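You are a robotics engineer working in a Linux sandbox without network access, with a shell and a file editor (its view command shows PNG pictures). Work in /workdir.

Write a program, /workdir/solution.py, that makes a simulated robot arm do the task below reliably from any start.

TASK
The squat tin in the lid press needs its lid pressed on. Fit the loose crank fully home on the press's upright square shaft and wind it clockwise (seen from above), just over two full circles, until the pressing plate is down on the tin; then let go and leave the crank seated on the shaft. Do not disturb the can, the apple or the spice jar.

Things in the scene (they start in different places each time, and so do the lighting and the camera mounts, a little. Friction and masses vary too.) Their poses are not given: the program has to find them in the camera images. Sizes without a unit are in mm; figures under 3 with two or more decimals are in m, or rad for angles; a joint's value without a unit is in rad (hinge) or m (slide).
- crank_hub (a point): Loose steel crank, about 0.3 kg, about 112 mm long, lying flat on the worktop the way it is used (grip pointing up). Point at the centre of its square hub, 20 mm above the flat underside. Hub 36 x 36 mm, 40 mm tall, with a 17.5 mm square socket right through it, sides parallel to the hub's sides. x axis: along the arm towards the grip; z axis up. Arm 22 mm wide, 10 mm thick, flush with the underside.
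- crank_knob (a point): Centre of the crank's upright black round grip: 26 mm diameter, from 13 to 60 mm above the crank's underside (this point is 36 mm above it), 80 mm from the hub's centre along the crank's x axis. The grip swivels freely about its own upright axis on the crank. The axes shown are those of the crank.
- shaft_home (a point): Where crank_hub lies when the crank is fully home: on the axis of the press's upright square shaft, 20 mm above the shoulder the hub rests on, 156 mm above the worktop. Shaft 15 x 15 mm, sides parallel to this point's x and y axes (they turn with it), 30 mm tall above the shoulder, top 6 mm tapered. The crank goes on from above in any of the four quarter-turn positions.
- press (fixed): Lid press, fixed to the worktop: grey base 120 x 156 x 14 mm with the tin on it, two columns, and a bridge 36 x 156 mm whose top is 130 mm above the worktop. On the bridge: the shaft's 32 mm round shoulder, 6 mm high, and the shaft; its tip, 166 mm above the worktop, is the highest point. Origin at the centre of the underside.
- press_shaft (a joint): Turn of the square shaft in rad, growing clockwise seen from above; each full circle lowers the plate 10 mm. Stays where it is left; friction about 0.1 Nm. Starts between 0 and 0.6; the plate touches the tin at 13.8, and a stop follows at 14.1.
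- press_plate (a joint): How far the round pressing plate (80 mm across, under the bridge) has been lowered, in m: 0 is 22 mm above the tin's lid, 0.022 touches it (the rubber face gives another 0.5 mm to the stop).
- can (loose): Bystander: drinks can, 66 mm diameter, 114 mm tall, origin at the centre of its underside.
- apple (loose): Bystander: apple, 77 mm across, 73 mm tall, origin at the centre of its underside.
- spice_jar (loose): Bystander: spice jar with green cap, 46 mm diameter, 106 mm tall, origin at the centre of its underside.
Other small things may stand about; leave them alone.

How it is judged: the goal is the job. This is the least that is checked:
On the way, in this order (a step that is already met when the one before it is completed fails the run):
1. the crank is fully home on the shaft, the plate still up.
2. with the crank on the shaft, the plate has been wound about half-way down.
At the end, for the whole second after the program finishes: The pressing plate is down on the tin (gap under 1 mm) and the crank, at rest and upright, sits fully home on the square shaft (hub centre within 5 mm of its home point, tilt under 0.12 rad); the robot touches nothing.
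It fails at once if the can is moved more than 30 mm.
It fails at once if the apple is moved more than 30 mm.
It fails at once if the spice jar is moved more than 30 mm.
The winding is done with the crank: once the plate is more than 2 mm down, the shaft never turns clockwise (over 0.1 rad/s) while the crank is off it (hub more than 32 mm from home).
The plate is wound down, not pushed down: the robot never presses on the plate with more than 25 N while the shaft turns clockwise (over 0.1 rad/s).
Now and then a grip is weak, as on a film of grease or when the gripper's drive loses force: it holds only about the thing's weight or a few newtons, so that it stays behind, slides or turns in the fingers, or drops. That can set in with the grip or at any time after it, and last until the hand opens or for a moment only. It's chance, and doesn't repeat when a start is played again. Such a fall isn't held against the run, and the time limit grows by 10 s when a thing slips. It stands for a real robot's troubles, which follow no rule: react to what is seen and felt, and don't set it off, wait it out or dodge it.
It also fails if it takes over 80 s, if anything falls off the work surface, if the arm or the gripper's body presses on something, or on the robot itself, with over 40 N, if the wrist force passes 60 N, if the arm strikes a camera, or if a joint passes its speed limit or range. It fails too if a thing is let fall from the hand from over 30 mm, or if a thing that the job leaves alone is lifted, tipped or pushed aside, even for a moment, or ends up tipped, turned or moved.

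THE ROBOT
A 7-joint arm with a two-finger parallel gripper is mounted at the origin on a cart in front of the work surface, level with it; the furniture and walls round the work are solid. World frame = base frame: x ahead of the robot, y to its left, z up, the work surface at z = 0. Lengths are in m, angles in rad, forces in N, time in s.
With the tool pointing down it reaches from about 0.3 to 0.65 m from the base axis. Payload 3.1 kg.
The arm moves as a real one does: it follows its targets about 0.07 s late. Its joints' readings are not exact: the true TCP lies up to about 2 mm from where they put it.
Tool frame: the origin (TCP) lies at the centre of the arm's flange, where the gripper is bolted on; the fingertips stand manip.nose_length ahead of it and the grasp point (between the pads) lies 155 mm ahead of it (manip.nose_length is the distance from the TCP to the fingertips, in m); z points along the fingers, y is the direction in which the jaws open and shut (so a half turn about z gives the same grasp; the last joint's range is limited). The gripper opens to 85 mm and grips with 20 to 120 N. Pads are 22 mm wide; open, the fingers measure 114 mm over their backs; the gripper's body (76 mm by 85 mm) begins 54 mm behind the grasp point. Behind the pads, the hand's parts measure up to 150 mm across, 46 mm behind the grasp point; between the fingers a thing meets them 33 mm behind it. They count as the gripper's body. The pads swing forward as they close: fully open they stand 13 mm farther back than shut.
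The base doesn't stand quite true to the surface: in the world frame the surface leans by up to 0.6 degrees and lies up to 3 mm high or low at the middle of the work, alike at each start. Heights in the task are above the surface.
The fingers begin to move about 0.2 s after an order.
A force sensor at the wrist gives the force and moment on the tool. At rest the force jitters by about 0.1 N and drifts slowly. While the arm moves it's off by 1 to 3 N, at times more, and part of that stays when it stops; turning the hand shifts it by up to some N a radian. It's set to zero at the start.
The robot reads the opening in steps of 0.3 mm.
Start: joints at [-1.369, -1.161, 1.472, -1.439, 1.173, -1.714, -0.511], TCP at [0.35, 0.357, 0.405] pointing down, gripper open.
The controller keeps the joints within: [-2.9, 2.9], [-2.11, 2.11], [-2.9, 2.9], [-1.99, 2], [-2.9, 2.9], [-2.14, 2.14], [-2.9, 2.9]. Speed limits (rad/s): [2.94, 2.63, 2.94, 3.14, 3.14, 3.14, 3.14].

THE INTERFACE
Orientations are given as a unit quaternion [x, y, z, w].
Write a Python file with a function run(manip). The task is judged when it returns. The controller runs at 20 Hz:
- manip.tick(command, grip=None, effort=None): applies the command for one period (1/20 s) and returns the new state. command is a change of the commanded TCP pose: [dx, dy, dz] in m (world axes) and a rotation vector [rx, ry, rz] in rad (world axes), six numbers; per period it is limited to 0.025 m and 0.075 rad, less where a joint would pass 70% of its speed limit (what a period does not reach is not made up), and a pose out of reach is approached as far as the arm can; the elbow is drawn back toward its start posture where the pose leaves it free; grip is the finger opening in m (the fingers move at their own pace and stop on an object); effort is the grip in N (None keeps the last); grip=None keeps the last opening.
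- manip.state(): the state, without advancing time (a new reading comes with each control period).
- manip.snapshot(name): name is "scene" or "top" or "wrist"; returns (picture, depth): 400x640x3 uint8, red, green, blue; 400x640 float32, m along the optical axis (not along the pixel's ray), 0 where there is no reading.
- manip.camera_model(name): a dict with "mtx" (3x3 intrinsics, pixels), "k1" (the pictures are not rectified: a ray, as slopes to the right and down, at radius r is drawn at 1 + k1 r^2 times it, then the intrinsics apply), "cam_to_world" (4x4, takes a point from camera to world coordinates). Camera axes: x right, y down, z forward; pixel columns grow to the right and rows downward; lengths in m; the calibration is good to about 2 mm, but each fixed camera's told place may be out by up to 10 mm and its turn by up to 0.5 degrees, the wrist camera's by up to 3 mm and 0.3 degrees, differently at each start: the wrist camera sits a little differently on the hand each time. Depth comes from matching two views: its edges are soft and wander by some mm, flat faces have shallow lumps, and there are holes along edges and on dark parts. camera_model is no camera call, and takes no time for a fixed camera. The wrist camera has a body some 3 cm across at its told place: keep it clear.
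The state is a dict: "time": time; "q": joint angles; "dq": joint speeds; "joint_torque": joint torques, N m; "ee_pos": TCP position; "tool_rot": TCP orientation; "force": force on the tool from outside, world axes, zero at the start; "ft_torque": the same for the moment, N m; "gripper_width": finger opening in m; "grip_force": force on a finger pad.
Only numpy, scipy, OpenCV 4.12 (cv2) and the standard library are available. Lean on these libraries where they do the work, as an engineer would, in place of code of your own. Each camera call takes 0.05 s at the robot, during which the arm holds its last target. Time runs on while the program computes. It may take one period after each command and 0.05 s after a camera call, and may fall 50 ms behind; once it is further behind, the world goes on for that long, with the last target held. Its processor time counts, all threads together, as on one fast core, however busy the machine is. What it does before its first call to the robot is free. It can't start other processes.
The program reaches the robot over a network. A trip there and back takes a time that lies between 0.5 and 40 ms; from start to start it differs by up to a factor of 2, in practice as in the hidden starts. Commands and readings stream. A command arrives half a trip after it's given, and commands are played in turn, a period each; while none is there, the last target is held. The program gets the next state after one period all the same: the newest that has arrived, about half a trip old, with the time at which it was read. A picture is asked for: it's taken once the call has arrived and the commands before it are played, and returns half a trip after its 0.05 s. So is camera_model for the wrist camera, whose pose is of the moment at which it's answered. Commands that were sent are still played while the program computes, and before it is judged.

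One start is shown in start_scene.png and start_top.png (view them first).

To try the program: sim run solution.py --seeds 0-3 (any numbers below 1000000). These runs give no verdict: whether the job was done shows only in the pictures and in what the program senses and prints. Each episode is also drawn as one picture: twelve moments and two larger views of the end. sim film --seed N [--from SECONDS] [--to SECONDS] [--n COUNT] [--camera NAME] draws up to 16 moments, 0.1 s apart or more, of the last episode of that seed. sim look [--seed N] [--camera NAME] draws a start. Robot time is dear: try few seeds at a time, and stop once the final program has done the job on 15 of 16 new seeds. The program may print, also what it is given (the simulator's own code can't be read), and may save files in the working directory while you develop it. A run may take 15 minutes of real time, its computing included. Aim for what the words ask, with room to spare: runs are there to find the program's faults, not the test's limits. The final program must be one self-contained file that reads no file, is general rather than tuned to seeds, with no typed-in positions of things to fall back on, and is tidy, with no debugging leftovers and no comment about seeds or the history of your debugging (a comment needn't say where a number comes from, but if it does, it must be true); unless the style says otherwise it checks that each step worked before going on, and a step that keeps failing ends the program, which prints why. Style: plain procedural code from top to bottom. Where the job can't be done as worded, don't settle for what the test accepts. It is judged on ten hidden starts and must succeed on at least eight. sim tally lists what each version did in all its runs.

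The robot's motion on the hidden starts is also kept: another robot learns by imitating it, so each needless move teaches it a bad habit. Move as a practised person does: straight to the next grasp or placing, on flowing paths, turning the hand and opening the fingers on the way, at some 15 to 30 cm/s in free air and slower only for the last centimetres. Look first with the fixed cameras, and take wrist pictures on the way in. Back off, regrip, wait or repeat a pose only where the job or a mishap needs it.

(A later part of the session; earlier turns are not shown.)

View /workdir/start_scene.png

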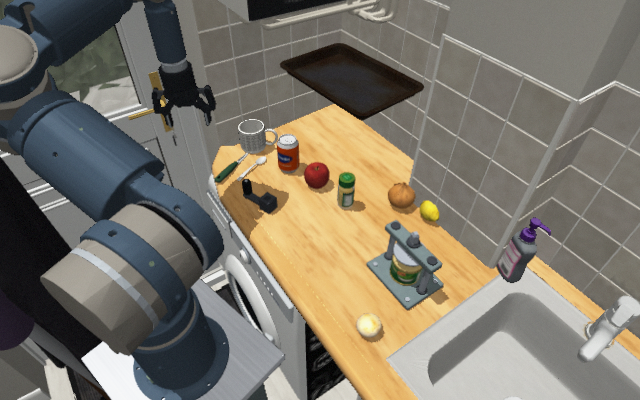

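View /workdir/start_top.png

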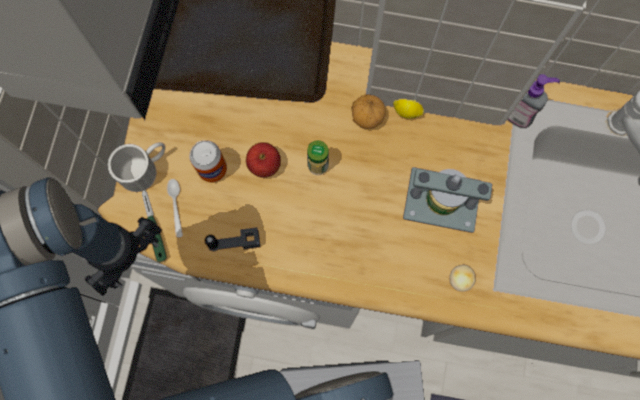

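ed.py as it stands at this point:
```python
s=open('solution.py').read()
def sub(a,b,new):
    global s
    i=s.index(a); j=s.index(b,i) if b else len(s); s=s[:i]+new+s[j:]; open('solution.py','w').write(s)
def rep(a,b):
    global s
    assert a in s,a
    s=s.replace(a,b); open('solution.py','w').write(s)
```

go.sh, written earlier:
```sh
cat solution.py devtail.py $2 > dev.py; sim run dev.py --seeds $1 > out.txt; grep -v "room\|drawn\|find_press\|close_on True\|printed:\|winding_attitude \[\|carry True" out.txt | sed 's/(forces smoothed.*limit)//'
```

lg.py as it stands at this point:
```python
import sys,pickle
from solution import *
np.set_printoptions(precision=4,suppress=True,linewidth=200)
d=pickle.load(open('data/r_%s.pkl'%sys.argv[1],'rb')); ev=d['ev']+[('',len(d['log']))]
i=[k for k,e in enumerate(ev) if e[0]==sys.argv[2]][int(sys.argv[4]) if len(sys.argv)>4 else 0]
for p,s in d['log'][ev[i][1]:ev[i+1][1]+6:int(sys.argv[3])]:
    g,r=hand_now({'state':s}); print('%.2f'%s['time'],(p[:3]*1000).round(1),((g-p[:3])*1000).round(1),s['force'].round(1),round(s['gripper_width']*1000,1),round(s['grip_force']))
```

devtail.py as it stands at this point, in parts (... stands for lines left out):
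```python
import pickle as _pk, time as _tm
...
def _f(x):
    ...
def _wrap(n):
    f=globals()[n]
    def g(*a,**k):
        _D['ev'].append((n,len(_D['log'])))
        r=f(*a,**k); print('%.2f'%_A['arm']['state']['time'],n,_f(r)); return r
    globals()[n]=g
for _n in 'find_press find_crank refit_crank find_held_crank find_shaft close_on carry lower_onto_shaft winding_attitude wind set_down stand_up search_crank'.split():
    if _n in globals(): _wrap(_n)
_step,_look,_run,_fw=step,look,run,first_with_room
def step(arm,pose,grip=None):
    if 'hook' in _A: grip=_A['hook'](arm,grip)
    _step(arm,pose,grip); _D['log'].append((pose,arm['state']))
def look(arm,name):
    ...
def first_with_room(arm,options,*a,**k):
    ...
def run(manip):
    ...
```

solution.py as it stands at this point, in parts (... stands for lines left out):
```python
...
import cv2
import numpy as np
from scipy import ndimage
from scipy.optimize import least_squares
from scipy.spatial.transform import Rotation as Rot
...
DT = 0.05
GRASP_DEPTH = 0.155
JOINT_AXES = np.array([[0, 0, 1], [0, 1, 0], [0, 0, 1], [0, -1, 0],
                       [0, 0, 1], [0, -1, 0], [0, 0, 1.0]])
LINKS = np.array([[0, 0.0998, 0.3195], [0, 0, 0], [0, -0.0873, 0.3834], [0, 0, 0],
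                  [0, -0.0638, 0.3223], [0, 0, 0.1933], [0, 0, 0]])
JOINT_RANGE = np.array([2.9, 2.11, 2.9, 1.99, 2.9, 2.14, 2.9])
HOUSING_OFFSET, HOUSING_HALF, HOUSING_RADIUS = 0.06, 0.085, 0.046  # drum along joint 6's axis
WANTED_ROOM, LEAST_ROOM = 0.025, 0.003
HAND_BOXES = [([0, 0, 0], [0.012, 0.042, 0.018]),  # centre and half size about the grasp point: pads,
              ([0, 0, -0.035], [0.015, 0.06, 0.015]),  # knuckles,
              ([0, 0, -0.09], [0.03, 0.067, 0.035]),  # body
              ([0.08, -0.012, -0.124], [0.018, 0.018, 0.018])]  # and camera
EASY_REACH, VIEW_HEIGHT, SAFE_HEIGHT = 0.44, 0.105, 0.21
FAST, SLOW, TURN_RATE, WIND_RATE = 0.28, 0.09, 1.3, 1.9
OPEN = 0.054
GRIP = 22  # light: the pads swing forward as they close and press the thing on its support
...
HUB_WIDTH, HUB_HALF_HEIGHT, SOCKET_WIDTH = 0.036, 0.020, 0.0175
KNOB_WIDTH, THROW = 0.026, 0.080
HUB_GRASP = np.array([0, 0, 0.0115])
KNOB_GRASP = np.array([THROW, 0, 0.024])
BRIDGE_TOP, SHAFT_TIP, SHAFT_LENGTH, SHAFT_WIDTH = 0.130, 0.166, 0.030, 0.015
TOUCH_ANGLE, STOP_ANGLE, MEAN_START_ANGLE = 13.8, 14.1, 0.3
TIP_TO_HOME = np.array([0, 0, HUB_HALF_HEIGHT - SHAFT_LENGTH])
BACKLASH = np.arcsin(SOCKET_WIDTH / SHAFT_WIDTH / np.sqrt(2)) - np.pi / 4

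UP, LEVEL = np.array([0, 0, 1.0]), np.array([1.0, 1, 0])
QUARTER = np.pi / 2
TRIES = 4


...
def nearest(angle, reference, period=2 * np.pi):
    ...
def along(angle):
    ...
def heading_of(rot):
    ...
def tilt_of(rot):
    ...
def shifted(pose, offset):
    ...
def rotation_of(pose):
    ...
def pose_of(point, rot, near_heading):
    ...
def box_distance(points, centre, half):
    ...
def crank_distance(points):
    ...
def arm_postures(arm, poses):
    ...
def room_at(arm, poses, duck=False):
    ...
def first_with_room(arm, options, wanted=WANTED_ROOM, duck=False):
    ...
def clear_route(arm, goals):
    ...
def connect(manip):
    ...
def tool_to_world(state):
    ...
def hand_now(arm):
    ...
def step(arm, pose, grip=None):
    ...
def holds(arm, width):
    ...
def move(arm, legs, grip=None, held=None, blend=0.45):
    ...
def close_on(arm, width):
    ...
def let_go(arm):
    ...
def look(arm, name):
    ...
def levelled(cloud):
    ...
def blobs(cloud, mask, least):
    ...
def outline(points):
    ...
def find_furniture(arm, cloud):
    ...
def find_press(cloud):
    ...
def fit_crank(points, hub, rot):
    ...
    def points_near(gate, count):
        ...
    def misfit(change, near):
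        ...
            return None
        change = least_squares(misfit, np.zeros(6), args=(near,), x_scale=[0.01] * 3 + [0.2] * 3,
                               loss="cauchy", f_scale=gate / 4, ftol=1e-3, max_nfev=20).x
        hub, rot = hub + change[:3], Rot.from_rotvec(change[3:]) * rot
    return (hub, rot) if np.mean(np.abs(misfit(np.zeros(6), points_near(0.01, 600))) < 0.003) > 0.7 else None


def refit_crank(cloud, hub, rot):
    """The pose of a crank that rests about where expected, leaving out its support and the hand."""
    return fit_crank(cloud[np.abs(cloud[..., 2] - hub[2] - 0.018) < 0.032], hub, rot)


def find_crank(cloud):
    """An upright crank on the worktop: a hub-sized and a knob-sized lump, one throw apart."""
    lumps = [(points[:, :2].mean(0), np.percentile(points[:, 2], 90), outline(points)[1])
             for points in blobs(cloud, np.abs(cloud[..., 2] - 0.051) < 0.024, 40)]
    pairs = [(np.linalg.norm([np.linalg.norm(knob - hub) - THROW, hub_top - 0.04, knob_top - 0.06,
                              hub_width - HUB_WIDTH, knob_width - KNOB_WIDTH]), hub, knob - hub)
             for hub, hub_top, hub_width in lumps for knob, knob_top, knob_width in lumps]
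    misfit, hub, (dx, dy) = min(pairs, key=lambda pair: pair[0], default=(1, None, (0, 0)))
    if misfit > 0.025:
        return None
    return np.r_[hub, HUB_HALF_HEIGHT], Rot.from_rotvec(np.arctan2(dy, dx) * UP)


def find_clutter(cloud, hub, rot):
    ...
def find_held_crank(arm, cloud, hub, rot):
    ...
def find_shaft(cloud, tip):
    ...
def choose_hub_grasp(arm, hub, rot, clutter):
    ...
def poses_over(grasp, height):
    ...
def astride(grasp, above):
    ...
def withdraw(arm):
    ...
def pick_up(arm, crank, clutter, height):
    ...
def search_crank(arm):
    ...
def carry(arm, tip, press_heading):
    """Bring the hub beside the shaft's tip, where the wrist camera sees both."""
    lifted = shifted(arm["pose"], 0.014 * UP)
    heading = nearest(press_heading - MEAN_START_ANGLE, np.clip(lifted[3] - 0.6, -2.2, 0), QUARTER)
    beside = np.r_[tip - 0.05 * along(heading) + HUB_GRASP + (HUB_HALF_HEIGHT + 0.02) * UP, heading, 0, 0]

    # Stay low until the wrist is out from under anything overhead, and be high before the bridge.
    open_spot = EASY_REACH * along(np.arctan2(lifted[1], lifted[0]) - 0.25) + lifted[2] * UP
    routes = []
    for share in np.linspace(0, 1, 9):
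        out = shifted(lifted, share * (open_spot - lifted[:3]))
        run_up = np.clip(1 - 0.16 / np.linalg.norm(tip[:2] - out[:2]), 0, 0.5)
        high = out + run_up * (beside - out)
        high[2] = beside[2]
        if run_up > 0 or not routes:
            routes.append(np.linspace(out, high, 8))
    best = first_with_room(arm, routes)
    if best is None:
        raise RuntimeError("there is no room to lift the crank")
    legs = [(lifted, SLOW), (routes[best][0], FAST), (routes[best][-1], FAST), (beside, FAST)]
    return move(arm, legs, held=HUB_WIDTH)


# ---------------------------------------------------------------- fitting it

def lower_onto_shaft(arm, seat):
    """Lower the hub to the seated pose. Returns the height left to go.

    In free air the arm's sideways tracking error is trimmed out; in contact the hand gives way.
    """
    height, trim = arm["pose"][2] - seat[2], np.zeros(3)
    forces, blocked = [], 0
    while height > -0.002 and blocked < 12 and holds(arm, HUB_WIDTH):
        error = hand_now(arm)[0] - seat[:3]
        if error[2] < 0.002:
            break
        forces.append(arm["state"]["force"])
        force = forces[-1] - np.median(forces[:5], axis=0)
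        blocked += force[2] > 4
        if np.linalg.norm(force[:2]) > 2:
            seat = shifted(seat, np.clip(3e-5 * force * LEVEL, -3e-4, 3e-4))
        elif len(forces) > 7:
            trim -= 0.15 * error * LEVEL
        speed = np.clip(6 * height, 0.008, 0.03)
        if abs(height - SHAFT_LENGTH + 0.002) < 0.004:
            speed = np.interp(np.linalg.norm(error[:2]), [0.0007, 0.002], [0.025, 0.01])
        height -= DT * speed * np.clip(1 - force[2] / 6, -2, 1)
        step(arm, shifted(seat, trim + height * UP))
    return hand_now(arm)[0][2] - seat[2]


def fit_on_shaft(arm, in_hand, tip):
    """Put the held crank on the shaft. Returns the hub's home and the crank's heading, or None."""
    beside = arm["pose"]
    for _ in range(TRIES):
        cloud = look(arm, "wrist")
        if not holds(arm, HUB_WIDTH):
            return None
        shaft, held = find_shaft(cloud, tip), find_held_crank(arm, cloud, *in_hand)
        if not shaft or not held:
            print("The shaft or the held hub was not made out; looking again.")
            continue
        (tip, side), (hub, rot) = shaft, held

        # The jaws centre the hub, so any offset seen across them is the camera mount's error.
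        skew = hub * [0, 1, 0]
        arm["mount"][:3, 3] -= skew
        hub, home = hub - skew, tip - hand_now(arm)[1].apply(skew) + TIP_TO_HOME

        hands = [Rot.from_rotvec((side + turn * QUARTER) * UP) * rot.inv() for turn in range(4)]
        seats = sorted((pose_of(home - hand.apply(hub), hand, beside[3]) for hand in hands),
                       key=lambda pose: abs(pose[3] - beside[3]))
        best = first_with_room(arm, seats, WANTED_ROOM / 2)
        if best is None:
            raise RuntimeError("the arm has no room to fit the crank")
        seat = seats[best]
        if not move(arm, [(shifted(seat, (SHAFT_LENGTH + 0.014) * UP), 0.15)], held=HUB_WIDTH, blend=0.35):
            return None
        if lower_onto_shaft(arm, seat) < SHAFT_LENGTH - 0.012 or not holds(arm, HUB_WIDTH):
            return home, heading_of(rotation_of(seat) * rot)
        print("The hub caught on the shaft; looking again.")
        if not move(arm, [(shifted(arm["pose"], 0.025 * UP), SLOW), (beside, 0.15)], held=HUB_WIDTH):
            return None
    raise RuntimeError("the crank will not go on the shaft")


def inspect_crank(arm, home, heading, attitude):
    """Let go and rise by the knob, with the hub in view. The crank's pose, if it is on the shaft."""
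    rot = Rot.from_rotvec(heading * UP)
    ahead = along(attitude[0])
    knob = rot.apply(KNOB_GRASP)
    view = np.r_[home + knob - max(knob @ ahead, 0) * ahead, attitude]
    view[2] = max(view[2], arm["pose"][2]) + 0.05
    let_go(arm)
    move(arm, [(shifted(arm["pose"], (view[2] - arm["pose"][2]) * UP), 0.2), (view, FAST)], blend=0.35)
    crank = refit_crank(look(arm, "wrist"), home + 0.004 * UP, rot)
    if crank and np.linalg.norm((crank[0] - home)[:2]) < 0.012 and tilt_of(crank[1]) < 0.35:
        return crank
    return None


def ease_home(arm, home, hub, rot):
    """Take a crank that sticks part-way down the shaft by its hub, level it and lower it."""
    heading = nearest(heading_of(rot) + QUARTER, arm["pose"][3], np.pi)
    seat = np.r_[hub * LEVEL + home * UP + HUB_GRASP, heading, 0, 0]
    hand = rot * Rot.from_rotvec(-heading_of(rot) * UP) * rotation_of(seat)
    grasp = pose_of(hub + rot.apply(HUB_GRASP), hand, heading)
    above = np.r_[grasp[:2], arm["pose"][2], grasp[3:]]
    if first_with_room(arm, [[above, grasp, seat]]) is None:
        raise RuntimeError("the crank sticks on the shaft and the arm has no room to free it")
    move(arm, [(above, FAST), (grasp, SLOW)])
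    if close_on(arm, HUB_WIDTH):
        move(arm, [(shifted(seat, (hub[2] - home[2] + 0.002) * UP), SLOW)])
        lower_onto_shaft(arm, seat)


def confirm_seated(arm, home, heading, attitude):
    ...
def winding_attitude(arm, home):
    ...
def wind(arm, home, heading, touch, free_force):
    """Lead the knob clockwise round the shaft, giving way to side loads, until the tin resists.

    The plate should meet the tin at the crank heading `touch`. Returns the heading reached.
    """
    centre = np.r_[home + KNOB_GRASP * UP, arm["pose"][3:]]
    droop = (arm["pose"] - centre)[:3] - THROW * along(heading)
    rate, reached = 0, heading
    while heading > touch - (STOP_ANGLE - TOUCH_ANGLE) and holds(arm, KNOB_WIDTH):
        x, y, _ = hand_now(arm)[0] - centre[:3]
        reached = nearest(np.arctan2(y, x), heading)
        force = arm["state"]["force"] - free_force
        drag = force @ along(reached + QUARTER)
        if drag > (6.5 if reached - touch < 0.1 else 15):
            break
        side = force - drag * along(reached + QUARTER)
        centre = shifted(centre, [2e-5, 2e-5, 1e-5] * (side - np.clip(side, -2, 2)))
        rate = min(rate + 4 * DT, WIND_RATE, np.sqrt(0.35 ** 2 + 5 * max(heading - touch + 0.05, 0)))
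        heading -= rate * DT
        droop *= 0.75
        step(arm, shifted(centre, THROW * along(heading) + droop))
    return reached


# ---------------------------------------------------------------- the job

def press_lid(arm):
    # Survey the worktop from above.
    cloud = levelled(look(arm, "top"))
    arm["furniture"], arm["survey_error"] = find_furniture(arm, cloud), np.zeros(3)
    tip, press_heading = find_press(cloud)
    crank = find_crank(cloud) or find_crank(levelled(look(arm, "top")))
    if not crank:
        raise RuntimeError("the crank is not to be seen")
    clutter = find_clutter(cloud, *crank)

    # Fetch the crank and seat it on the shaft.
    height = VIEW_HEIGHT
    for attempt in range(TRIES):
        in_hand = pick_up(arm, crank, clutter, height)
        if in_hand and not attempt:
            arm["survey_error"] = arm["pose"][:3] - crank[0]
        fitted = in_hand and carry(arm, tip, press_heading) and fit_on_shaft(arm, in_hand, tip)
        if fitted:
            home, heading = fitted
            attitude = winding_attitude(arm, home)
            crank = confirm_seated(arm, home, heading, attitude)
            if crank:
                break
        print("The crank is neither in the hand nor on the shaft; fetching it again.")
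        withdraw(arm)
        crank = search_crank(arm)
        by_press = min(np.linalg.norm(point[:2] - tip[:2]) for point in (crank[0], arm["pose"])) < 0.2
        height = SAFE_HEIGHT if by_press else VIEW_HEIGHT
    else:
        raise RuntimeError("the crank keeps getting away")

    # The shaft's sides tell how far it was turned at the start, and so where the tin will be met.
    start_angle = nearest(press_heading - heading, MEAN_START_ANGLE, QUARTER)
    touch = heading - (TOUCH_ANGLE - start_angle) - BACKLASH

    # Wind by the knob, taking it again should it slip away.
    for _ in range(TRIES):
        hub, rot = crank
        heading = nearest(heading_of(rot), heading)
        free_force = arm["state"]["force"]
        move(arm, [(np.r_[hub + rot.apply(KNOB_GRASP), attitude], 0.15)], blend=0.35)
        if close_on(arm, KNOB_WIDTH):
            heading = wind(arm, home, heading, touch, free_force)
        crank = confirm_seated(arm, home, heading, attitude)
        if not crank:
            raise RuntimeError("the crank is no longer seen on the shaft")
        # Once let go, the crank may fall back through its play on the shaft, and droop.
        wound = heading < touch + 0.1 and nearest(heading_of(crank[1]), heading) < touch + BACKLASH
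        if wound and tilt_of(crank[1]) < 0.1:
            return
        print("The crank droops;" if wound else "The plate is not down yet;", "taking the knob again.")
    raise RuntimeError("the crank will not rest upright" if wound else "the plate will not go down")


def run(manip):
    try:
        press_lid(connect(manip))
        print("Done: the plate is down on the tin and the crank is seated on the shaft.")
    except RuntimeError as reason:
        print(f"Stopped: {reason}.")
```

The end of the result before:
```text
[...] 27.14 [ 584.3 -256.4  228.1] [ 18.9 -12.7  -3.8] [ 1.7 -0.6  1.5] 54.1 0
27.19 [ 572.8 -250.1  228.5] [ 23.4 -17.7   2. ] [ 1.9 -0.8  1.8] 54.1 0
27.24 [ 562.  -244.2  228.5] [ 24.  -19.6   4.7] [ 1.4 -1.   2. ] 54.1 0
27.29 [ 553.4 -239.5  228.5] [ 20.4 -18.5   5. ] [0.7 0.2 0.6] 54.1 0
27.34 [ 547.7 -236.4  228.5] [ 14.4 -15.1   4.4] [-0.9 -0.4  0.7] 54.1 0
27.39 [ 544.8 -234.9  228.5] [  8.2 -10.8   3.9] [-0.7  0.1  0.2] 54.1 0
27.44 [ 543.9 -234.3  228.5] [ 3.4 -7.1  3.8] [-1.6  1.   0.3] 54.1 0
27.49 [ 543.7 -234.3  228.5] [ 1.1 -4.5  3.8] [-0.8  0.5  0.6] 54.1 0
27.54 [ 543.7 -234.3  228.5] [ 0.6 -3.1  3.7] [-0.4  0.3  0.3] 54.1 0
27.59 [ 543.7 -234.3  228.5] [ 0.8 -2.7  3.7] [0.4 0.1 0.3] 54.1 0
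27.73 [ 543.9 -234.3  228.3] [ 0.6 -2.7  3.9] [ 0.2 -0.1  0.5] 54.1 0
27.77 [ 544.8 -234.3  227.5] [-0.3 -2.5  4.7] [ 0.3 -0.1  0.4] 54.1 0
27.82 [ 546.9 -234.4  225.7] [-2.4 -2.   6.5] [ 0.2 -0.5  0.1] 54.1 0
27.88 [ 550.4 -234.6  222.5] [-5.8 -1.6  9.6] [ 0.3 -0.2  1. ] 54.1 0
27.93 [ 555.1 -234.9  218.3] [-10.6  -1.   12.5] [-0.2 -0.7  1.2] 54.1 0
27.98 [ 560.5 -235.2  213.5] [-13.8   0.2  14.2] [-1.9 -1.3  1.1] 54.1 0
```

```bash
cd /workdir; python3 - <<'E'
from ed import *
sub("def lower_onto_shaft","def fit_on_shaft",'''def lower_onto_shaft(arm, seat):
    """Lower the hub to the seated pose, giving way to side loads. Returns the height left to go."""
    height, lead = arm["pose"][2] - seat[2], np.zeros(3)
    forces, blocked = [], 0
    while height > -0.002 and blocked < 16 and holds(arm, HUB_WIDTH):
        error = hand_now(arm)[0] - seat[:3]
        if error[2] < 0.002:
            break
        forces.append(arm["state"]["force"])
        force = forces[-1] - np.median(forces[:5], axis=0)
        blocked += force[2] > 5
        if np.linalg.norm(force) > 2.5:
            seat = shifted(seat, np.clip(4e-5 * force * LEVEL, -2e-4, 2e-4))
        if len(forces) > 6:
            # The joints stick, so the command leads the hand toward the shaft's axis.
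            lead += 0.5 * (np.clip(-1.5 * error * LEVEL, -0.002, 0.002) - lead)
        height -= DT * np.clip(6 * height, 0.008, 0.027) * np.clip(1 - force[2] / 8, -2, 1)
        step(arm, shifted(seat, lead + height * UP))
    return hand_now(arm)[0][2] - seat[2]


''')
sub("def refit_crank","def find_crank",'''def refit_crank(cloud, hub, rot):
    """The pose of a crank that rests about where expected, or None."""
    points = cloud[np.abs(cloud[..., 2] - hub[2] - 0.018) < 0.032]  # above its support, below the hand
    for turn in (0, 0.3, -0.3, 0.6, 0.9):
        crank = fit_crank(points, hub, Rot.from_rotvec(turn * UP) * rot)
        if crank:
            knob_top = crank[0] + crank[1].apply([THROW, 0, 0.04])
            if np.sum(np.linalg.norm(points - knob_top, axis=1) < 0.02) > 50:
                return crank
    return None


''')
rep("drag > (6.5 if","drag > (5.5 if")
rep('''    return reached

''','''    return reached


def unload(arm, free_force):
    """Yield until the knob no longer pushes on the hand, lest the crank spring back when let go."""
    for _ in range(20):
        force = arm["state"]["force"] - free_force
        load = np.linalg.norm(force)
        if load < 2.5:
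            return
        step(arm, shifted(arm["pose"], force * min(1.2e-4, 0.0008 / load)))

''')
rep('''            heading = wind(arm, home, heading, touch, free_force)
''','''            heading = wind(arm, home, heading, touch, free_force)
            unload(arm, free_force)
''')
rep("< touch + BACKLASH","< touch + 2 * BACKLASH")
E
sed -i 's/ set_down stand_up/ unload/' devtail.py
cat > an9.py <<'E'
import pickle,re
from solution import *
np.set_printoptions(precision=1,suppress=True,linewidth=200)
for k in re.findall(r'key (\d+)',open('out.txt').read()):
    d=pickle.load(open('data/r_%s.pkl'%k,'rb')); ev=d['ev']; i=[j for j,e in enumerate(ev) if e[0]=='lower_onto_shaft'][0]
    L=d['log'][ev[i][1]:ev[i+1][1]]; p0=L[0][0]; G=np.array([hand_now({'state':s})[0]-p0[:3] for p,s in L])*1e3; F=np.array([s['force'] for p,s in L]); F-=F[:5].mean(0)
    m=np.linalg.norm(F,axis=1).argmax(); print(k,'y',G[::3,1],'peak',G[m],F[m])
E
sh go.sh 103,106,46,100,20 | grep "seed\|peakF\|Done\|Stop\|The \|lower_on\| wind \|unload\|[12][0-9]\... refit"; python3 an9.py; python3 lg.py 2884 unload 1 | head -18
```

```text
seed 103: ran (23.36 s, 0.2 s of it while the program computed)
    9.32 lower_onto_shaft 0.0018
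    10.71 refit_crank ([ 0.4938 -0.2403  0.153 ], R(h1.369 t0.009))
    19.71 wind -12.1846
    20.71 unload None
    21.99 refit_crank ([ 0.4941 -0.2401  0.1532], R(h0.471 t0.019))
    Done: the plate is down on the tin and the crank is seated on the shaft.
    peakF [('find_crank', 2), ('refit_crank', 2), ('close_on', 2), ('carry', 7), ('find_held_crank', 4), ('lower_onto_shaft', 15), ('winding_attitude', 4), ('refit_crank', 1), ('close_on', 5), ('wind', 22), ('unload', 22)]
seed 106: ran (25.47 s, 0.2 s of it while the program computed)
    7.76 lower_onto_shaft 0.0239
    The hub caught on the shaft; looking again.
    11.49 lower_onto_shaft 0.0014
    12.97 refit_crank ([ 0.5294 -0.2621  0.1539], R(h0.982 t0.077))
    21.93 wind -12.5974
    22.73 unload None
    24.11 refit_crank ([ 0.53   -0.2636  0.1544], R(h0.084 t0.043))
    Done: the plate is down on the tin and the crank is seated on the shaft.
    peakF [('find_crank', 2), ('refit_crank', 1), ('close_on', 18), ('carry', 6), ('find_held_crank', 4), ('lower_onto_shaft', 11), ('find_held_crank', 4), ('lower_onto_shaft', 6), ('winding_attitude', 3), ('refit_crank', 2), ('close_on', 14), ('wind', 24), ('unload', 20)]
seed 46: ran (22.25 s, 0.19 s of it while the program computed)
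    7.99 lower_onto_shaft 0.0015
    18.53 wind -12.4008
    19.53 unload None
    20.88 refit_crank ([ 0.5278 -0.2593  0.1547], R(h0.280 t0.070))
    Done: the plate is down on the tin and the crank is seated on the shaft.
    peakF [('find_crank', 2), ('refit_crank', 2), ('close_on', 15), ('carry', 4), ('find_held_crank', 4), ('lower_onto_shaft', 6), ('winding_attitude', 37), ('refit_crank', 1), ('close_on', 5), ('wind', 26), ('unload', 14)]
seed 100: ran (24.39 s, 0.2 s of it while the program computed)
    9.40 lower_onto_shaft 0.0065
    11.38 refit_crank ([ 0.5212 -0.1983  0.1546], R(h0.490 t0.127))
    20.63 wind -13.0083
    21.63 unload None
    23.02 refit_crank ([ 0.5207 -0.1977  0.1538], R(h-0.365 t0.029))
    Done: the plate is down on the tin and the crank is seated on the shaft.
    peakF [('find_crank', 2), ('refit_crank', 2), ('close_on', 9), ('carry', 5), ('find_held_crank', 4), ('lower_onto_shaft', 58), ('winding_attitude', 8), ('refit_crank', 2), ('close_on', 1), ('wind', 30), ('unload', 27)]
seed 20: ran (22.85 s, 0.19 s of it while the program computed)
    8.28 lower_onto_shaft 0.0020
    19.07 wind -12.4828
    20.07 unload None
    21.47 refit_crank ([ 0.4944 -0.2129  0.1551], R(h0.134 t0.034))
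    Done: the plate is down on the tin and the crank is seated on the shaft.
    peakF [('find_crank', 2), ('refit_crank', 1), ('close_on', 33), ('carry', 28), ('find_held_crank', 4), ('lower_onto_shaft', 5), ('winding_attitude', 4), ('refit_crank', 1), ('close_on', 7), ('wind', 26), ('unload', 19)]
7293 y [ 2.1  2.8  2.  -0.  -1.1 -1.9 -0.9 -0.8 -0.5  1.1  1.4  0.1 -0.6  1.1  2.4  2.   0.5  0.2  0.2  0.2  0.8] peak [ -1.1  -1.  -18.9] [-2.1  1.8 18.5]
2884 y [ 2.9  3.   1.5  0.2 -1.4 -2.4 -1.4 -1.2 -1.3 -1.3 -1.3 -1.   1.3  4.4  2.3  5.8  9.9 11.3] peak [ -0.9  -1.6 -18.5] [ 2.1  0.6 13.7]
0614 y [ 2.   2.4  1.6  0.1 -1.1 -2.8 -1.3  0.4 -0.2  0.5 -0.2 -0.7  0.9] peak [ -0.9  -1.9 -19. ] [-5.1 -3.2  4.2]
8742 y [ 1.4  2.3  0.9 -0.9 -2.  -0.4  0.6 -0.4  0.2  1.  -0.1 -0.   0.1  1.6  1.6  1.5  0.3 -0.9 -0.9  0.   0.4  0.4 -1.5 -1.4] peak [  0.4  -0.  -38.2] [-6.7 -3.  61. ]
4438 y [ 4.3  1.9  0.9 -0.7 -1.2 -1.7 -0.4  0.5 -0.4 -1.2  0.6  0.1] peak [  0.9   0.6 -35.6] [-1.5 -4.5  2. ]
21.98 [ 610.3 -268.9  176.8] [0.7 2.3 1.2] [6.5 6.8 4.2] 25.0 25
22.02 [ 610.8 -268.4  177.1] [0.2 0.8 0.7] [6.1 7.1 4.3] 25.0 25
22.07 [ 611.2 -267.8  177.5] [-0.1 -0.1  0.4] [2.2 7.5 2.9] 25.0 25
22.12 [ 611.4 -267.1  177.7] [-0.2 -0.9  0.2] [-1.8  7.6  0.6] 25.0 24
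22.18 [ 611.2 -266.3  177.8] [ 0.1 -1.8  0.3] [-3.3  7.6 -0. ] 25.0 24
22.23 [ 610.8 -265.6  177.7] [ 0.4 -2.5  0.4] [-1.8  7.9  0.4] 25.0 25
22.27 [ 610.6 -264.8  177.7] [ 0.6 -3.3  0.4] [-1.7  7.8  0.4] 25.0 25
22.32 [ 610.4 -264.1  177.7] [ 0.8 -4.1  0.4] [-1.4  7.9  0.5] 25.0 25
22.38 [ 610.2 -263.3  177.7] [ 1.  -4.8  0.4] [-0.   6.9  0.9] 25.0 25
22.43 [ 610.2 -262.5  177.8] [ 0.9 -5.2  0.2] [5.9 5.1 3.3] 25.0 25
22.48 [ 610.7 -262.   178.1] [ 0.1 -4.9 -0.3] [10.7  2.9  5.3] 25.0 24
22.52 [ 611.4 -261.9  178.4] [-0.5 -4.3 -0.7] [9.6 1.  5.2] 25.0 24
22.57 [ 612.1 -261.8  178.8] [-1.1 -3.9 -1.1] [7.1 1.5 3.8] 25.0 24
22.62 [ 612.8 -261.7  179.2] [-2.  -4.3 -1.4] [11.8  1.7  5.3] 25.0 24
22.68 [ 613.6 -261.6  179.5] [-2.7 -4.3 -1.6] [8.2 1.5 3.8] 25.0 24
22.73 [ 614.3 -261.5  179.8] [-3.1 -4.5 -1.7] [-1.   1.7  0.1] 25.0 24
22.77 [ 614.3 -261.5  179.8] [-2.8 -4.5 -1.4] [-11.    2.1  -4.3] 25.0 24
22.82 [ 614.3 -261.5  179.8] [-2.5 -4.5 -1.1] [-17.5   2.6  -7.1] 25.0 24
```

```bash
cd /workdir; for k in 1828 5494 0010 4974 0811 9249 1231 7562 6465; do echo key $k; done > out.txt; python3 an9.py
```

```text
1828 y [ 1.4  1.5  0.  -1.3 -2.4 -1.2 -0.3 -0.   0.   0.   0.   0.1] peak [-0.2  0.7 -2.5] [ 0.5 -0.9 -0.1]
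5494 y [ 1.7  0.2 -0.7 -1.8 -2.1 -0.8 -0.3 -0.1 -0.1 -0.1 -0.1 -0. ] peak [  0.   -0.  -40.1] [ 0.1  0.4 -0.7]
0010 y [ 2.8  1.2  0.  -1.  -1.8 -2.2 -1.1 -0.3 -0.1 -0.1 -0.1 -0.1] peak [ -0.1  -1.4 -17.6] [ 0.  -0.9  5.8]
4974 y [ 1.8  1.  -0.6 -0.9 -1.3 -1.6 -1.4 -0.3 -0.   0.  -0.1  0. ] peak [ -0.3  -1.7 -17.6] [0.  0.6 1.8]
0811 y [-0.  -1.1 -1.9 -2.  -0.8 -0.2 -0.1 -0.1 -0.1 -0.  -0. ] peak [ 1.4 -1.1  0.3] [ 0.7 -0.1  0.4]
9249 y [ 2.7  0.8 -1.3 -1.5 -2.1 -1.9 -0.6 -0.3 -0.  -0.  -0.   0. ] peak [ -0.3  -1.9 -18. ] [ 0.1 -1.  17.4]
1231 y [ 2.6  0.6 -1.9 -1.5 -2.2 -1.6 -0.5 -0.2  0.  -0.  -0.1 -0. ] peak [ -0.3  -1.6 -18.2] [ 0.1 -0.6 12.1]
7562 y [ 4.6  2.1  0.5  0.1 -0.2 -0.6 -1.  -1.3 -1.6 -1.9 -1.1] peak [0.7 4.6 1.4] [ 0.7  0.2 -0.6]
6465 y [ 0.   0.6  1.1 -0.  -0.7 -1.3 -1.7] peak [ -0.6  -1.3 -21.3] [-0.1  3.6  1.2]
```

```bash
cd /workdir; python3 - <<'E'
from ed import *
sub("def lower_onto_shaft","def fit_on_shaft",'''def lower_onto_shaft(arm, seat):
    """Lower the hub until it is home or borne, giving way to side loads. Returns the height left."""
    height = arm["pose"][2] - seat[2]
    forces, blocked = [], 0
    while blocked < 12 and holds(arm, HUB_WIDTH):
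        left = hand_now(arm)[0][2] - seat[2]
        forces.append(arm["state"]["force"])
        force = forces[-1] - np.median(forces[:5], axis=0)
        if height < 0.001 or (left < ENGAGED and force[2] > 6):
            step(arm, shifted(seat, max(height, left - 0.001) * UP))
            break
        blocked += force[2] > 5
        if np.linalg.norm(force[:2]) > 2:
            seat = shifted(seat, np.clip(3e-5 * force * LEVEL, -2e-4, 2e-4))
        height -= DT * np.clip(6 * height, 0.01, 0.033) * np.clip(1 - force[2] / 8, -1.5, 1)
        step(arm, shifted(seat, height * UP))
    return hand_now(arm)[0][2] - seat[2]


''')
rep("< SHAFT_LENGTH - 0.012 or","< ENGAGED or")
rep("BACKLASH = np","RUN_IN = 0.028  # straight descent above the tip, in which the arm's sideways tracking error dies out\nENGAGED = 0.018  # with less than this to go the hub is well past the taper\nBACKLASH = np")
rep('''        if not move(arm, [(shifted(seat, (SHAFT_LENGTH + 0.014) * UP), 0.15)], held=HUB_WIDTH, blend=0.35):''','''        lined_up = shifted(seat, (SHAFT_LENGTH + RUN_IN) * UP)
        if not move(arm, [(lined_up, 0.15)], held=HUB_WIDTH, blend=0.35):''')
rep('''    beside = np.r_[tip - 0.05 * along(heading) + HUB_GRASP + (HUB_HALF_HEIGHT + 0.02) * UP, heading, 0, 0]''','''    over_tip = tip + HUB_GRASP + (HUB_HALF_HEIGHT + RUN_IN) * UP
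    beside = np.r_[over_tip - 0.05 * along(heading), heading, 0, 0]''')
sub("def unload","# -----",'''def unload(arm, heading, free_force):
    """Ease the load off the knob, or the crank would spring back and droop when let go."""
    back = along(heading + QUARTER)
    for _ in range(7):
        if (arm["state"]["force"] - free_force) @ back < 4:
            return
        step(arm, shifted(arm["pose"], 0.0011 * back))


''')
rep("unload(arm, free_force)\n","unload(arm, heading, free_force)\n")
E
sh go.sh 103,106,46,100,20 | grep "seed\|peakF\|Done\|Stop\|The \|lower_on\| wind \|unload\|[12][0-9]\... refit"; python3 an9.py; python3 lg.py 2884 unload 1 | head -13;  python3 lg.py 0614 unload 1 | head -13
```

```text
seed 103: ran (21.72 s, 0.22 s of it while the program computed)
    8.18 lower_onto_shaft 0.0012
    18.72 wind -12.1928
    19.07 unload None
    20.35 refit_crank ([ 0.4942 -0.2403  0.1535], R(h0.483 t0.045))
    Done: the plate is down on the tin and the crank is seated on the shaft.
    peakF [('find_crank', 2), ('refit_crank', 1), ('close_on', 7), ('carry', 7), ('find_held_crank', 4), ('lower_onto_shaft', 4), ('winding_attitude', 4), ('refit_crank', 2), ('close_on', 4), ('wind', 21), ('unload', 16)]
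seed 106: ran (21.76 s, 0.22 s of it while the program computed)
    8.17 lower_onto_shaft 0.0010
    18.65 wind -12.5989
    19.00 unload None
    20.38 refit_crank ([ 0.53   -0.2636  0.1546], R(h0.107 t0.057))
    Done: the plate is down on the tin and the crank is seated on the shaft.
    peakF [('find_crank', 2), ('refit_crank', 1), ('close_on', 18), ('carry', 6), ('find_held_crank', 4), ('lower_onto_shaft', 3), ('winding_attitude', 3), ('refit_crank', 2), ('close_on', 8), ('wind', 26), ('unload', 11)]
seed 46: ran (21.77 s, 0.21 s of it while the program computed)
    8.10 lower_onto_shaft 0.0015
    18.69 wind -12.3938
    19.04 unload None
    20.39 refit_crank ([ 0.5277 -0.2592  0.1546], R(h0.269 t0.065))
    Done: the plate is down on the tin and the crank is seated on the shaft.
    peakF [('find_crank', 2), ('refit_crank', 2), ('close_on', 15), ('carry', 4), ('find_held_crank', 4), ('lower_onto_shaft', 3), ('winding_attitude', 3), ('refit_crank', 2), ('close_on', 10), ('wind', 27), ('unload', 17)]
seed 100: ran (22.26 s, 0.22 s of it while the program computed)
    7.87 lower_onto_shaft 0.0012
    19.15 wind -13.0047
    19.50 unload None
    20.88 refit_crank ([ 0.5208 -0.1974  0.1538], R(h-0.403 t0.028))
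    Done: the plate is down on the tin and the crank is seated on the shaft.
    peakF [('find_crank', 2), ('refit_crank', 2), ('close_on', 9), ('carry', 5), ('find_held_crank', 4), ('lower_onto_shaft', 4), ('winding_attitude', 10), ('refit_crank', 2), ('close_on', 1), ('wind', 29), ('unload', 15)]
seed 20: ran (22.18 s, 0.12 s of it while the program computed)
    8.38 lower_onto_shaft 0.0011
    19.07 wind -12.5051
    19.42 unload None
    20.82 refit_crank ([ 0.4947 -0.2135  0.1553], R(h0.095 t0.025))
    Done: the plate is down on the tin and the crank is seated on the shaft.
    peakF [('find_crank', 2), ('refit_crank', 2), ('close_on', 32), ('carry', 22), ('find_held_crank', 4), ('lower_onto_shaft', 4), ('winding_attitude', 4), ('refit_crank', 1), ('close_on', 5), ('wind', 25), ('unload', 15)]
7293 y [ 2.3  2.9  1.5 -0.1 -1.3 -2.3 -1.6 -0.5 -0.1 -0.   0.  -0.   0.1] peak [1.4 2.  1.6] [-0.8 -0.7 -0.3]
2884 y [ 2.9  2.9  0.9 -1.  -2.6 -2.  -0.6 -0.2 -0.  -0.  -0.1 -0.   0. ] peak [-0.6 -0.3 -9.5] [-0.5 -0.5 -0.4]
0614 y [ 2.4  2.6  0.9 -0.9 -2.6 -1.9 -0.6 -0.1 -0.1 -0.  -0.1 -0.   0. ] peak [ 0.6  2.7 -0.8] [-0.8 -0.1  0.3]
8742 y [ 1.5  2.4  0.3 -1.6 -2.2 -0.8 -0.2 -0.1 -0.1 -0.1 -0.1 -0.1 -0.1] peak [  0.1  -0.1 -48.9] [-0.  -0.8 -0.7]
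4438 y [ 2.7  2.5  1.1 -0.5 -1.8 -2.5 -1.2 -0.3 -0.  -0.   0.   0.   0.1] peak [1.4 1.9 1.4] [-0.4 -0.7  0.2]
18.70 [ 609.4 -268.1  176.4] [1.3 1.6 1.9] [6.7 6.8 3.5] 25.0 25
18.75 [ 609.4 -267.   176.4] [ 1.3 -0.4  1.7] [7.8 6.9 4.7] 25.0 25
18.80 [ 609.4 -265.9  176.4] [ 1.2 -1.5  1.6] [6.9 6.6 4.4] 25.0 25
18.85 [ 609.5 -264.8  176.4] [ 1.2 -2.7  1.6] [7.8 6.4 4.7] 25.0 25
18.90 [ 609.5 -263.7  176.4] [ 1.1 -3.8  1.6] [8.2 6.5 4.5] 25.0 25
18.95 [ 609.5 -262.6  176.4] [ 1.1 -4.8  1.6] [7.2 5.4 4.4] 25.0 25
19.00 [ 609.6 -261.5  176.4] [ 1.1 -5.3  1.6] [8.5 3.2 4.8] 25.0 25
19.05 [ 609.6 -261.5  176.4] [ 1.2 -4.7  1.5] [7.5 1.7 5. ] 25.0 25
19.10 [ 609.6 -261.5  176.4] [ 1.1 -4.   1.4] [9.3 1.1 5.6] 25.0 25
19.15 [ 609.6 -261.5  176.4] [ 1.1 -3.6  1.3] [9.3 1.  5.4] 25.0 25
19.20 [ 609.6 -261.5  176.4] [ 1.1 -3.6  1.4] [9.1 1.3 5.2] 25.0 25
19.25 [ 609.6 -261.5  176.4] [ 1.  -3.7  1.3] [-1.3  0.8 -0.2] 26.6 0
19.30 [ 609.6 -261.5  176.4] [ 0.5 -4.1  1.3] [ 0.2 -0.  -0.3] 33.5 0
18.74 [ 604.8 -255.7  175.4] [2.5 4.7 1.4] [6.1 8.6 0.9] 25.0 24
18.79 [ 604.6 -254.6  175.4] [2.9 2.4 1.2] [6.7 8.8 1.8] 25.0 24
18.84 [ 604.4 -253.5  175.4] [3.1 1.2 1. ] [6.3 8.9 1.8] 25.0 24
18.89 [ 604.2 -252.5  175.4] [3.3 0.1 1.1] [7.3 9.1 2.3] 25.0 24
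18.94 [ 604.  -251.4  175.4] [ 3.4 -1.   1.1] [7.9 9.4 2.4] 25.0 24
18.99 [ 603.8 -250.3  175.4] [ 3.5 -2.   1. ] [11.   8.4  3.5] 25.0 24
19.04 [ 603.7 -249.2  175.4] [ 3.6 -2.7  0.9] [12.5  6.6  4.8] 25.0 24
19.09 [ 603.7 -249.2  175.4] [ 3.5 -1.9  0.7] [14.9  4.7  6. ] 25.0 24
19.14 [ 603.7 -249.2  175.4] [ 3.4 -1.   0.5] [14.5  3.1  6.6] 25.0 24
19.19 [ 603.7 -249.2  175.4] [ 3.3 -0.4  0.4] [13.8  3.1  6. ] 25.0 24
19.24 [ 603.7 -249.2  175.4] [ 3.3 -0.4  0.4] [14.8  3.6  6. ] 25.0 24
19.29 [ 603.7 -249.2  175.4] [ 3.2 -0.6  0.4] [10.9  5.6  3. ] 25.7 7
19.34 [ 603.7 -249.2  175.4] [ 2.2 -1.4  0.4] [-0.4 -0.2  0.4] 32.2 0
```

```bash
cd /workdir; python3 - <<'E'
from ed import *
sub('''    crank = refit_crank(look(arm, "wrist"), home + 0.004''',"def ease_home",'''    cloud = look(arm, "wrist")
    for height in (0.004, 0.022):
        crank = refit_crank(cloud, home + height * UP, rot)
        if crank and np.linalg.norm((crank[0] - home)[:2]) < 0.012 and tilt_of(crank[1]) < 0.35:
            return crank
    return None


''')
rep('''tilt_of(crank[1]) < 0.1:
            return
''','''tilt_of(crank[1]) < 0.1:
            print(f"Done: the shaft is wound to {TOUCH_ANGLE + touch - heading:.2f} rad; the crank rests "
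                  f"{1000 * (crank[0] - home)[2]:.1f} mm above home, tilted {tilt_of(crank[1]):.3f} rad.")
            return
''')
rep('''        print("Done: the plate is down on the tin and the crank is seated on the shaft.")\n''','')
E
sim run solution.py --seeds 200-207 | grep -v "drawn\|printed:" | sed 's/(forces smoothed.*limit)//'
```

```text
seed 200: ran (21.95 s, 0.1 s of it while the program computed)
  peaks : {'wrist_N': 31.72, 'joint_speed': 0.4}
    Done: the shaft is wound to 13.95 rad; the crank rests 0.4 mm above home, tilted 0.030 rad.
seed 201: ran (21.61 s, 0.15 s of it while the program computed)
  peaks : {'wrist_N': 26.6, 'joint_speed': 0.34}
    Done: the shaft is wound to 13.87 rad; the crank rests 0.9 mm above home, tilted 0.063 rad.
seed 202: ran (21.77 s, 0.15 s of it while the program computed)
  peaks : {'wrist_N': 26.87, 'joint_speed': 0.34}
    Done: the shaft is wound to 13.95 rad; the crank rests -0.0 mm above home, tilted 0.043 rad.
seed 203: ran (21.77 s, 0.16 s of it while the program computed)
  peaks : {'wrist_N': 32.28, 'joint_speed': 0.39}
    Done: the shaft is wound to 13.88 rad; the crank rests 1.2 mm above home, tilted 0.035 rad.
seed 204: ran (22.99 s, 0.13 s of it while the program computed)
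  peaks : {'wrist_N': 28.0, 'joint_speed': 0.39}
    Done: the shaft is wound to 13.95 rad; the crank rests 0.8 mm above home, tilted 0.020 rad.
seed 205: ran (21.86 s, 0.15 s of it while the program computed)
  peaks : {'wrist_N': 22.96, 'joint_speed': 0.39}
    Done: the shaft is wound to 13.99 rad; the crank rests 1.6 mm above home, tilted 0.059 rad.
seed 206: ran (21.62 s, 0.16 s of it while the program computed)
  peaks : {'wrist_N': 22.29, 'joint_speed': 0.39}
    Done: the shaft is wound to 13.92 rad; the crank rests 1.6 mm above home, tilted 0.068 rad.
seed 207: ran (21.57 s, 0.16 s of it while the program computed)
  peaks : {'wrist_N': 30.93, 'joint_speed': 0.35}
    Done: the shaft is wound to 13.93 rad; the crank rests 0.1 mm above home, tilted 0.032 rad.
8 run
```

```bash
cd /workdir; sim run solution.py --seeds 208-215 | grep -v "drawn\|printed:" | sed 's/(forces smoothed.*limit)//'; python3 -c "
import cv2,glob,numpy as np
I=[cv2.putText(cv2.resize(cv2.imread(glob.glob(f'pics/film_*_{s}.png')[0])[675:],(640,240),interpolation=cv2.INTER_AREA),str(s),(5,232),0,.7,(0,255,255),2) for s in range(200,216) if glob.glob(f'pics/film_*_{s}.png')]
print(len(I)); I+=[I[0]*0]*(-len(I)%3)
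cv2.imwrite('m.png',np.vstack([np.hstack(I[i:i+3]) for i in range(0,len(I),3)]))"; sim tally | tail -8
```

View /workdir/m.png

```text
seed 208: ran (21.86 s, 0.15 s of it while the program computed)
  peaks : {'wrist_N': 28.22, 'joint_speed': 0.39}
    Done: the shaft is wound to 13.91 rad; the crank rests 0.2 mm above home, tilted 0.016 rad.
seed 209: ran (21.96 s, 0.15 s of it while the program computed)
  peaks : {'wrist_N': 29.33, 'joint_speed': 0.37}
    Done: the shaft is wound to 13.92 rad; the crank rests 0.6 mm above home, tilted 0.029 rad.
seed 210: ran (21.91 s, 0.16 s of it while the program computed)
  peaks : {'wrist_N': 30.91, 'joint_speed': 0.34}
    Done: the shaft is wound to 13.94 rad; the crank rests 0.2 mm above home, tilted 0.028 rad.
seed 211: ran (21.91 s, 0.14 s of it while the program computed)
  peaks : {'wrist_N': 22.52, 'joint_speed': 0.36}
    Done: the shaft is wound to 13.90 rad; the crank rests 0.8 mm above home, tilted 0.024 rad.
seed 212: ran (21.82 s, 0.12 s of it while the program computed)
  peaks : {'wrist_N': 39.72, 'joint_speed': 0.37}
    Done: the shaft is wound to 13.92 rad; the crank rests 0.6 mm above home, tilted 0.051 rad.
seed 213: ran (21.71 s, 0.12 s of it while the program computed)
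  peaks : {'wrist_N': 24.88, 'joint_speed': 0.35}
    Done: the shaft is wound to 13.92 rad; the crank rests 0.9 mm above home, tilted 0.081 rad.
seed 214: ran (21.75 s, 0.12 s of it while the program computed)
  peaks : {'wrist_N': 29.49, 'joint_speed': 0.32}
    Done: the shaft is wound to 13.86 rad; the crank rests 0.4 mm above home, tilted 0.024 rad.
seed 215: ran (22.16 s, 0.15 s of it while the program computed)
  peaks : {'wrist_N': 25.5, 'joint_speed': 0.31}
    Done: the shaft is wound to 14.00 rad; the crank rests 0.3 mm above home, tilted 0.040 rad.
8 run
16
version 11, dev.py: 2 runs, on seeds 2,22; peak wrist force 35 N, highest fall 11 mm, largest shift of a thing to be left alone 0 mm
version 12, dev.py: 1 runs, on seeds 3; peak wrist force 28 N, highest fall 114 mm, largest shift of a thing to be left alone 0 mm
version 13, dev.py: 2 runs, on seeds 4-5; peak wrist force 52 N, highest fall 66 mm, largest shift of a thing to be left alone 0 mm
version 14, dev.py: 8 runs, on seeds 100-107; peak wrist force 32 N, highest fall 0 mm, largest shift of a thing to be left alone 0 mm
version 15, dev.py: 4 runs, on seeds 100,103,106-107; peak wrist force 30 N, highest fall 0 mm, largest shift of a thing to be left alone 0 mm
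version 16, dev.py: 5 runs, on seeds 20,46,100,103,106; peak wrist force 58 N, highest fall 0 mm, largest shift of a thing to be left alone 0 mm
version 17, dev.py: 5 runs, on seeds 20,46,100,103,106; peak wrist force 27 N, highest fall 0 mm, largest shift of a thing to be left alone 0 mm
version 18, solution.py as it stands: 16 runs, on seeds 200-215; peak wrist force 40 N, highest fall 0 mm, largest shift of a thing to be left alone 0 mm
```

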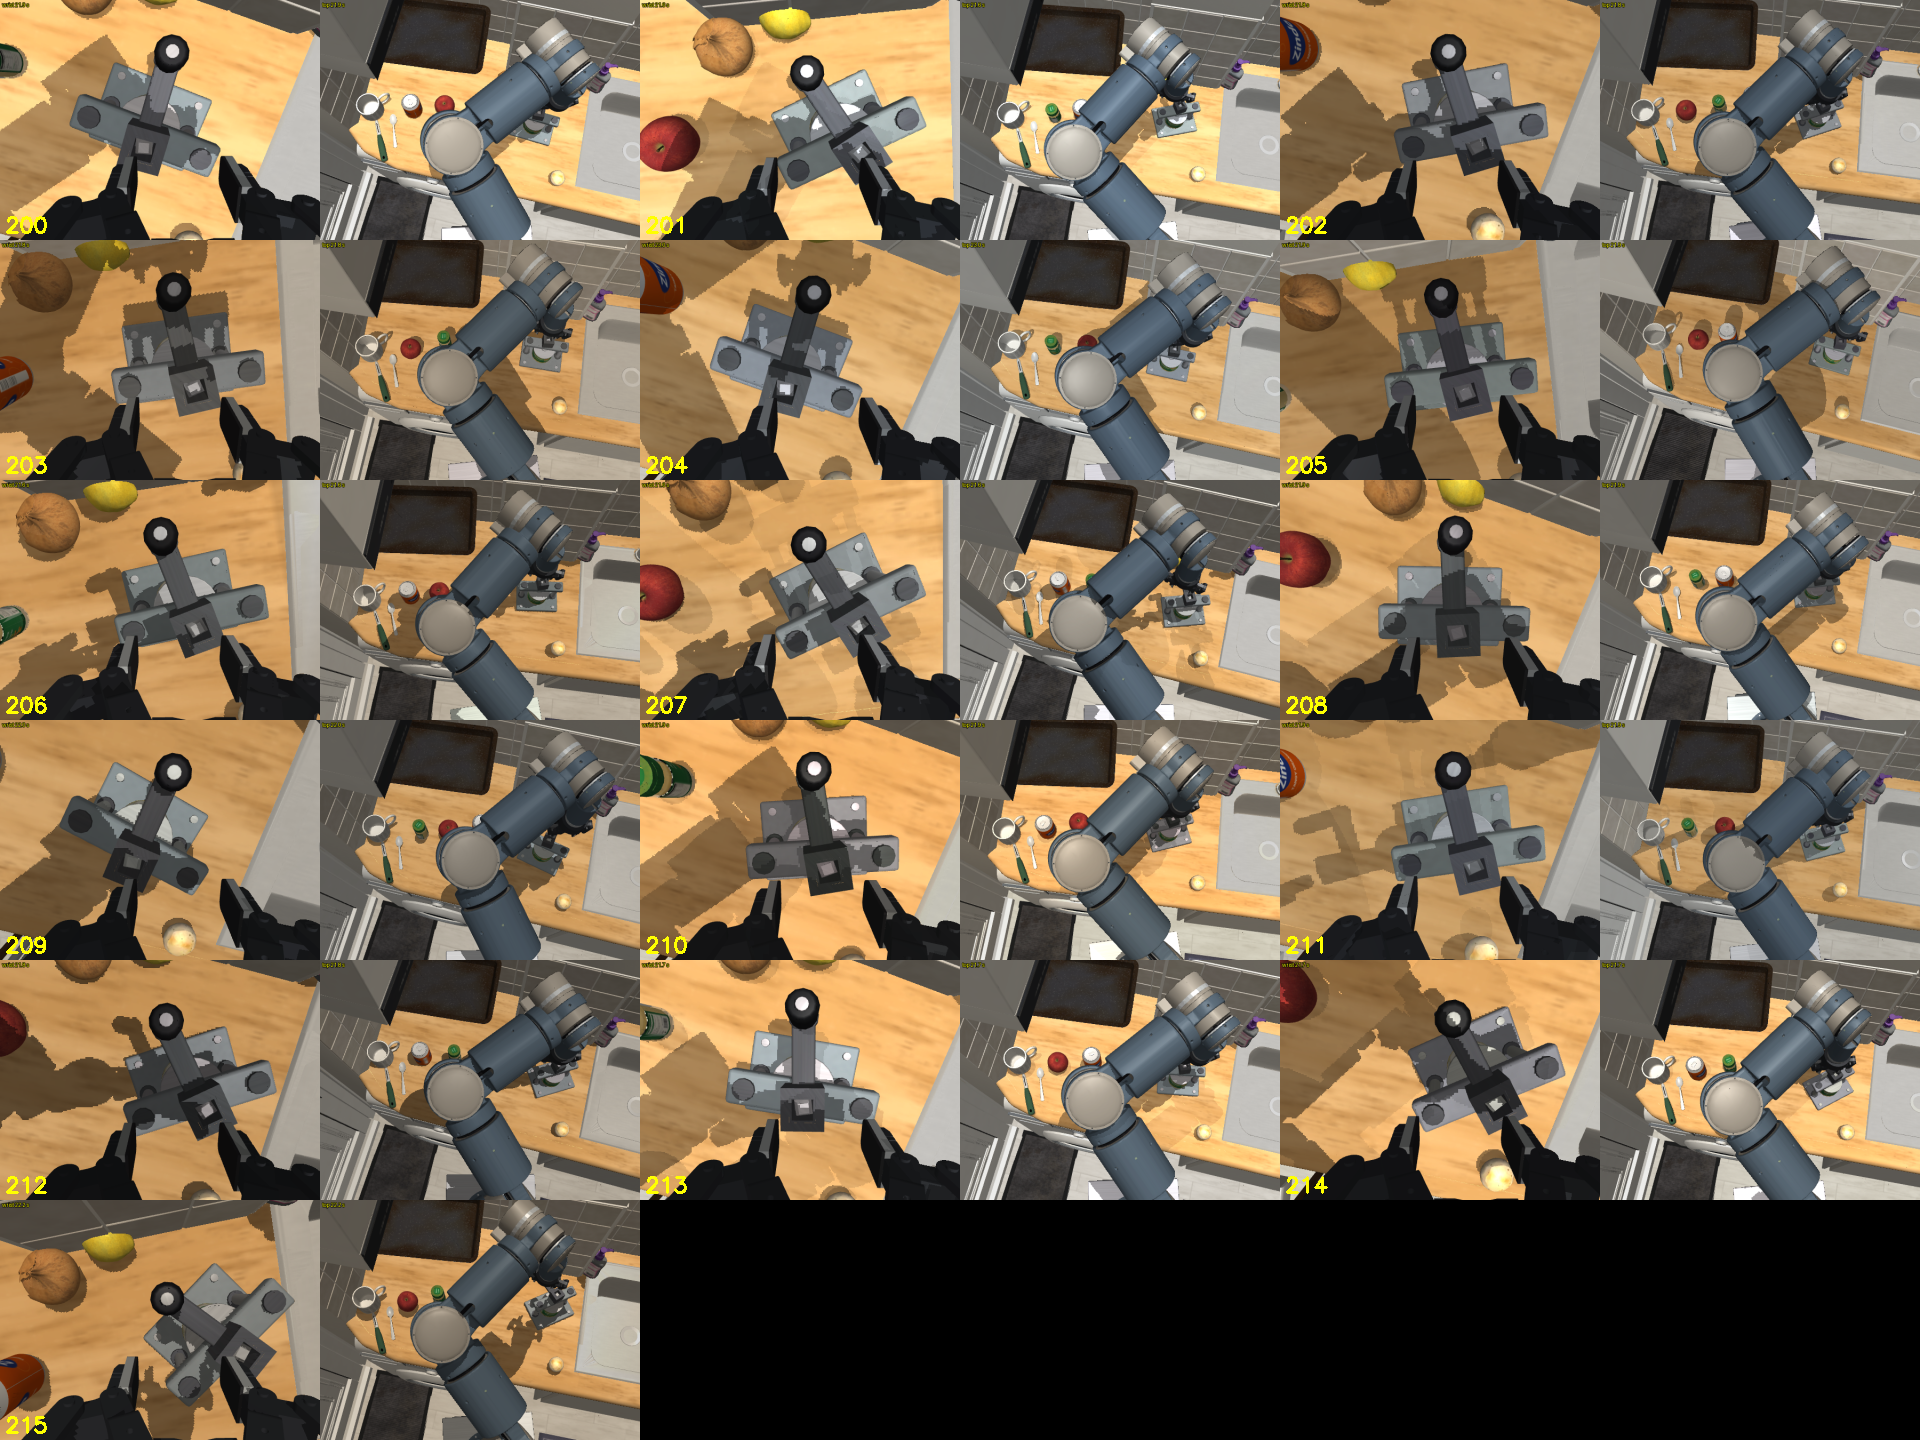

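```bash
cd /workdir; sim tally | cut -c1-330; grep -n "open(\|pickle\|seed" solution.py; mkdir -p scratch; mv an*.py probe*.py dev*.py h.py hook1.py ed.py kin.py lg.py lib.py util.py go.sh keys.txt out.txt m.png m2.png data scratch/; ls
```

```text
versions 1-6: 18 runs
version 7, probe2.py: 18 runs, on seeds 7,9-11,13,15,17,20,22,28-29,31-32,35,42,46,51,54; peak wrist force 0 N, highest fall 0 mm, largest shift of a thing to be left alone 0 mm
version 8, dev.py: 3 runs, on seeds 9,20,52; peak wrist force 49 N, highest fall 0 mm, largest shift of a thing to be left alone 0 mm
version 9, dev.py: 6 runs, on seeds 13,20,22,32,35,46; peak wrist force 32 N, highest fall 0 mm, largest shift of a thing to be left alone 0 mm
version 10, dev.py: 4 runs, on seeds 13,28,32,42; peak wrist force 32 N, highest fall 0 mm, largest shift of a thing to be left alone 0 mm
version 11, dev.py: 2 runs, on seeds 2,22; peak wrist force 35 N, highest fall 11 mm, largest shift of a thing to be left alone 0 mm
version 12, dev.py: 1 runs, on seeds 3; peak wrist force 28 N, highest fall 114 mm, largest shift of a thing to be left alone 0 mm
version 13, dev.py: 2 runs, on seeds 4-5; peak wrist force 52 N, highest fall 66 mm, largest shift of a thing to be left alone 0 mm
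version 14, dev.py: 8 runs, on seeds 100-107; peak wrist force 32 N, highest fall 0 mm, largest shift of a thing to be left alone 0 mm
version 15, dev.py: 4 runs, on seeds 100,103,106-107; peak wrist force 30 N, highest fall 0 mm, largest shift of a thing to be left alone 0 mm
version 16, dev.py: 5 runs, on seeds 20,46,100,103,106; peak wrist force 58 N, highest fall 0 mm, largest shift of a thing to be left alone 0 mm
version 17, dev.py: 5 runs, on seeds 20,46,100,103,106; peak wrist force 27 N, highest fall 0 mm, largest shift of a thing to be left alone 0 mm
version 18, solution.py as it stands: 16 runs, on seeds 200-215; peak wrist force 40 N, highest fall 0 mm, largest shift of a thing to be left alone 0 mm
pics
scratch
solution.py
start_scene.png
start_top.png
```

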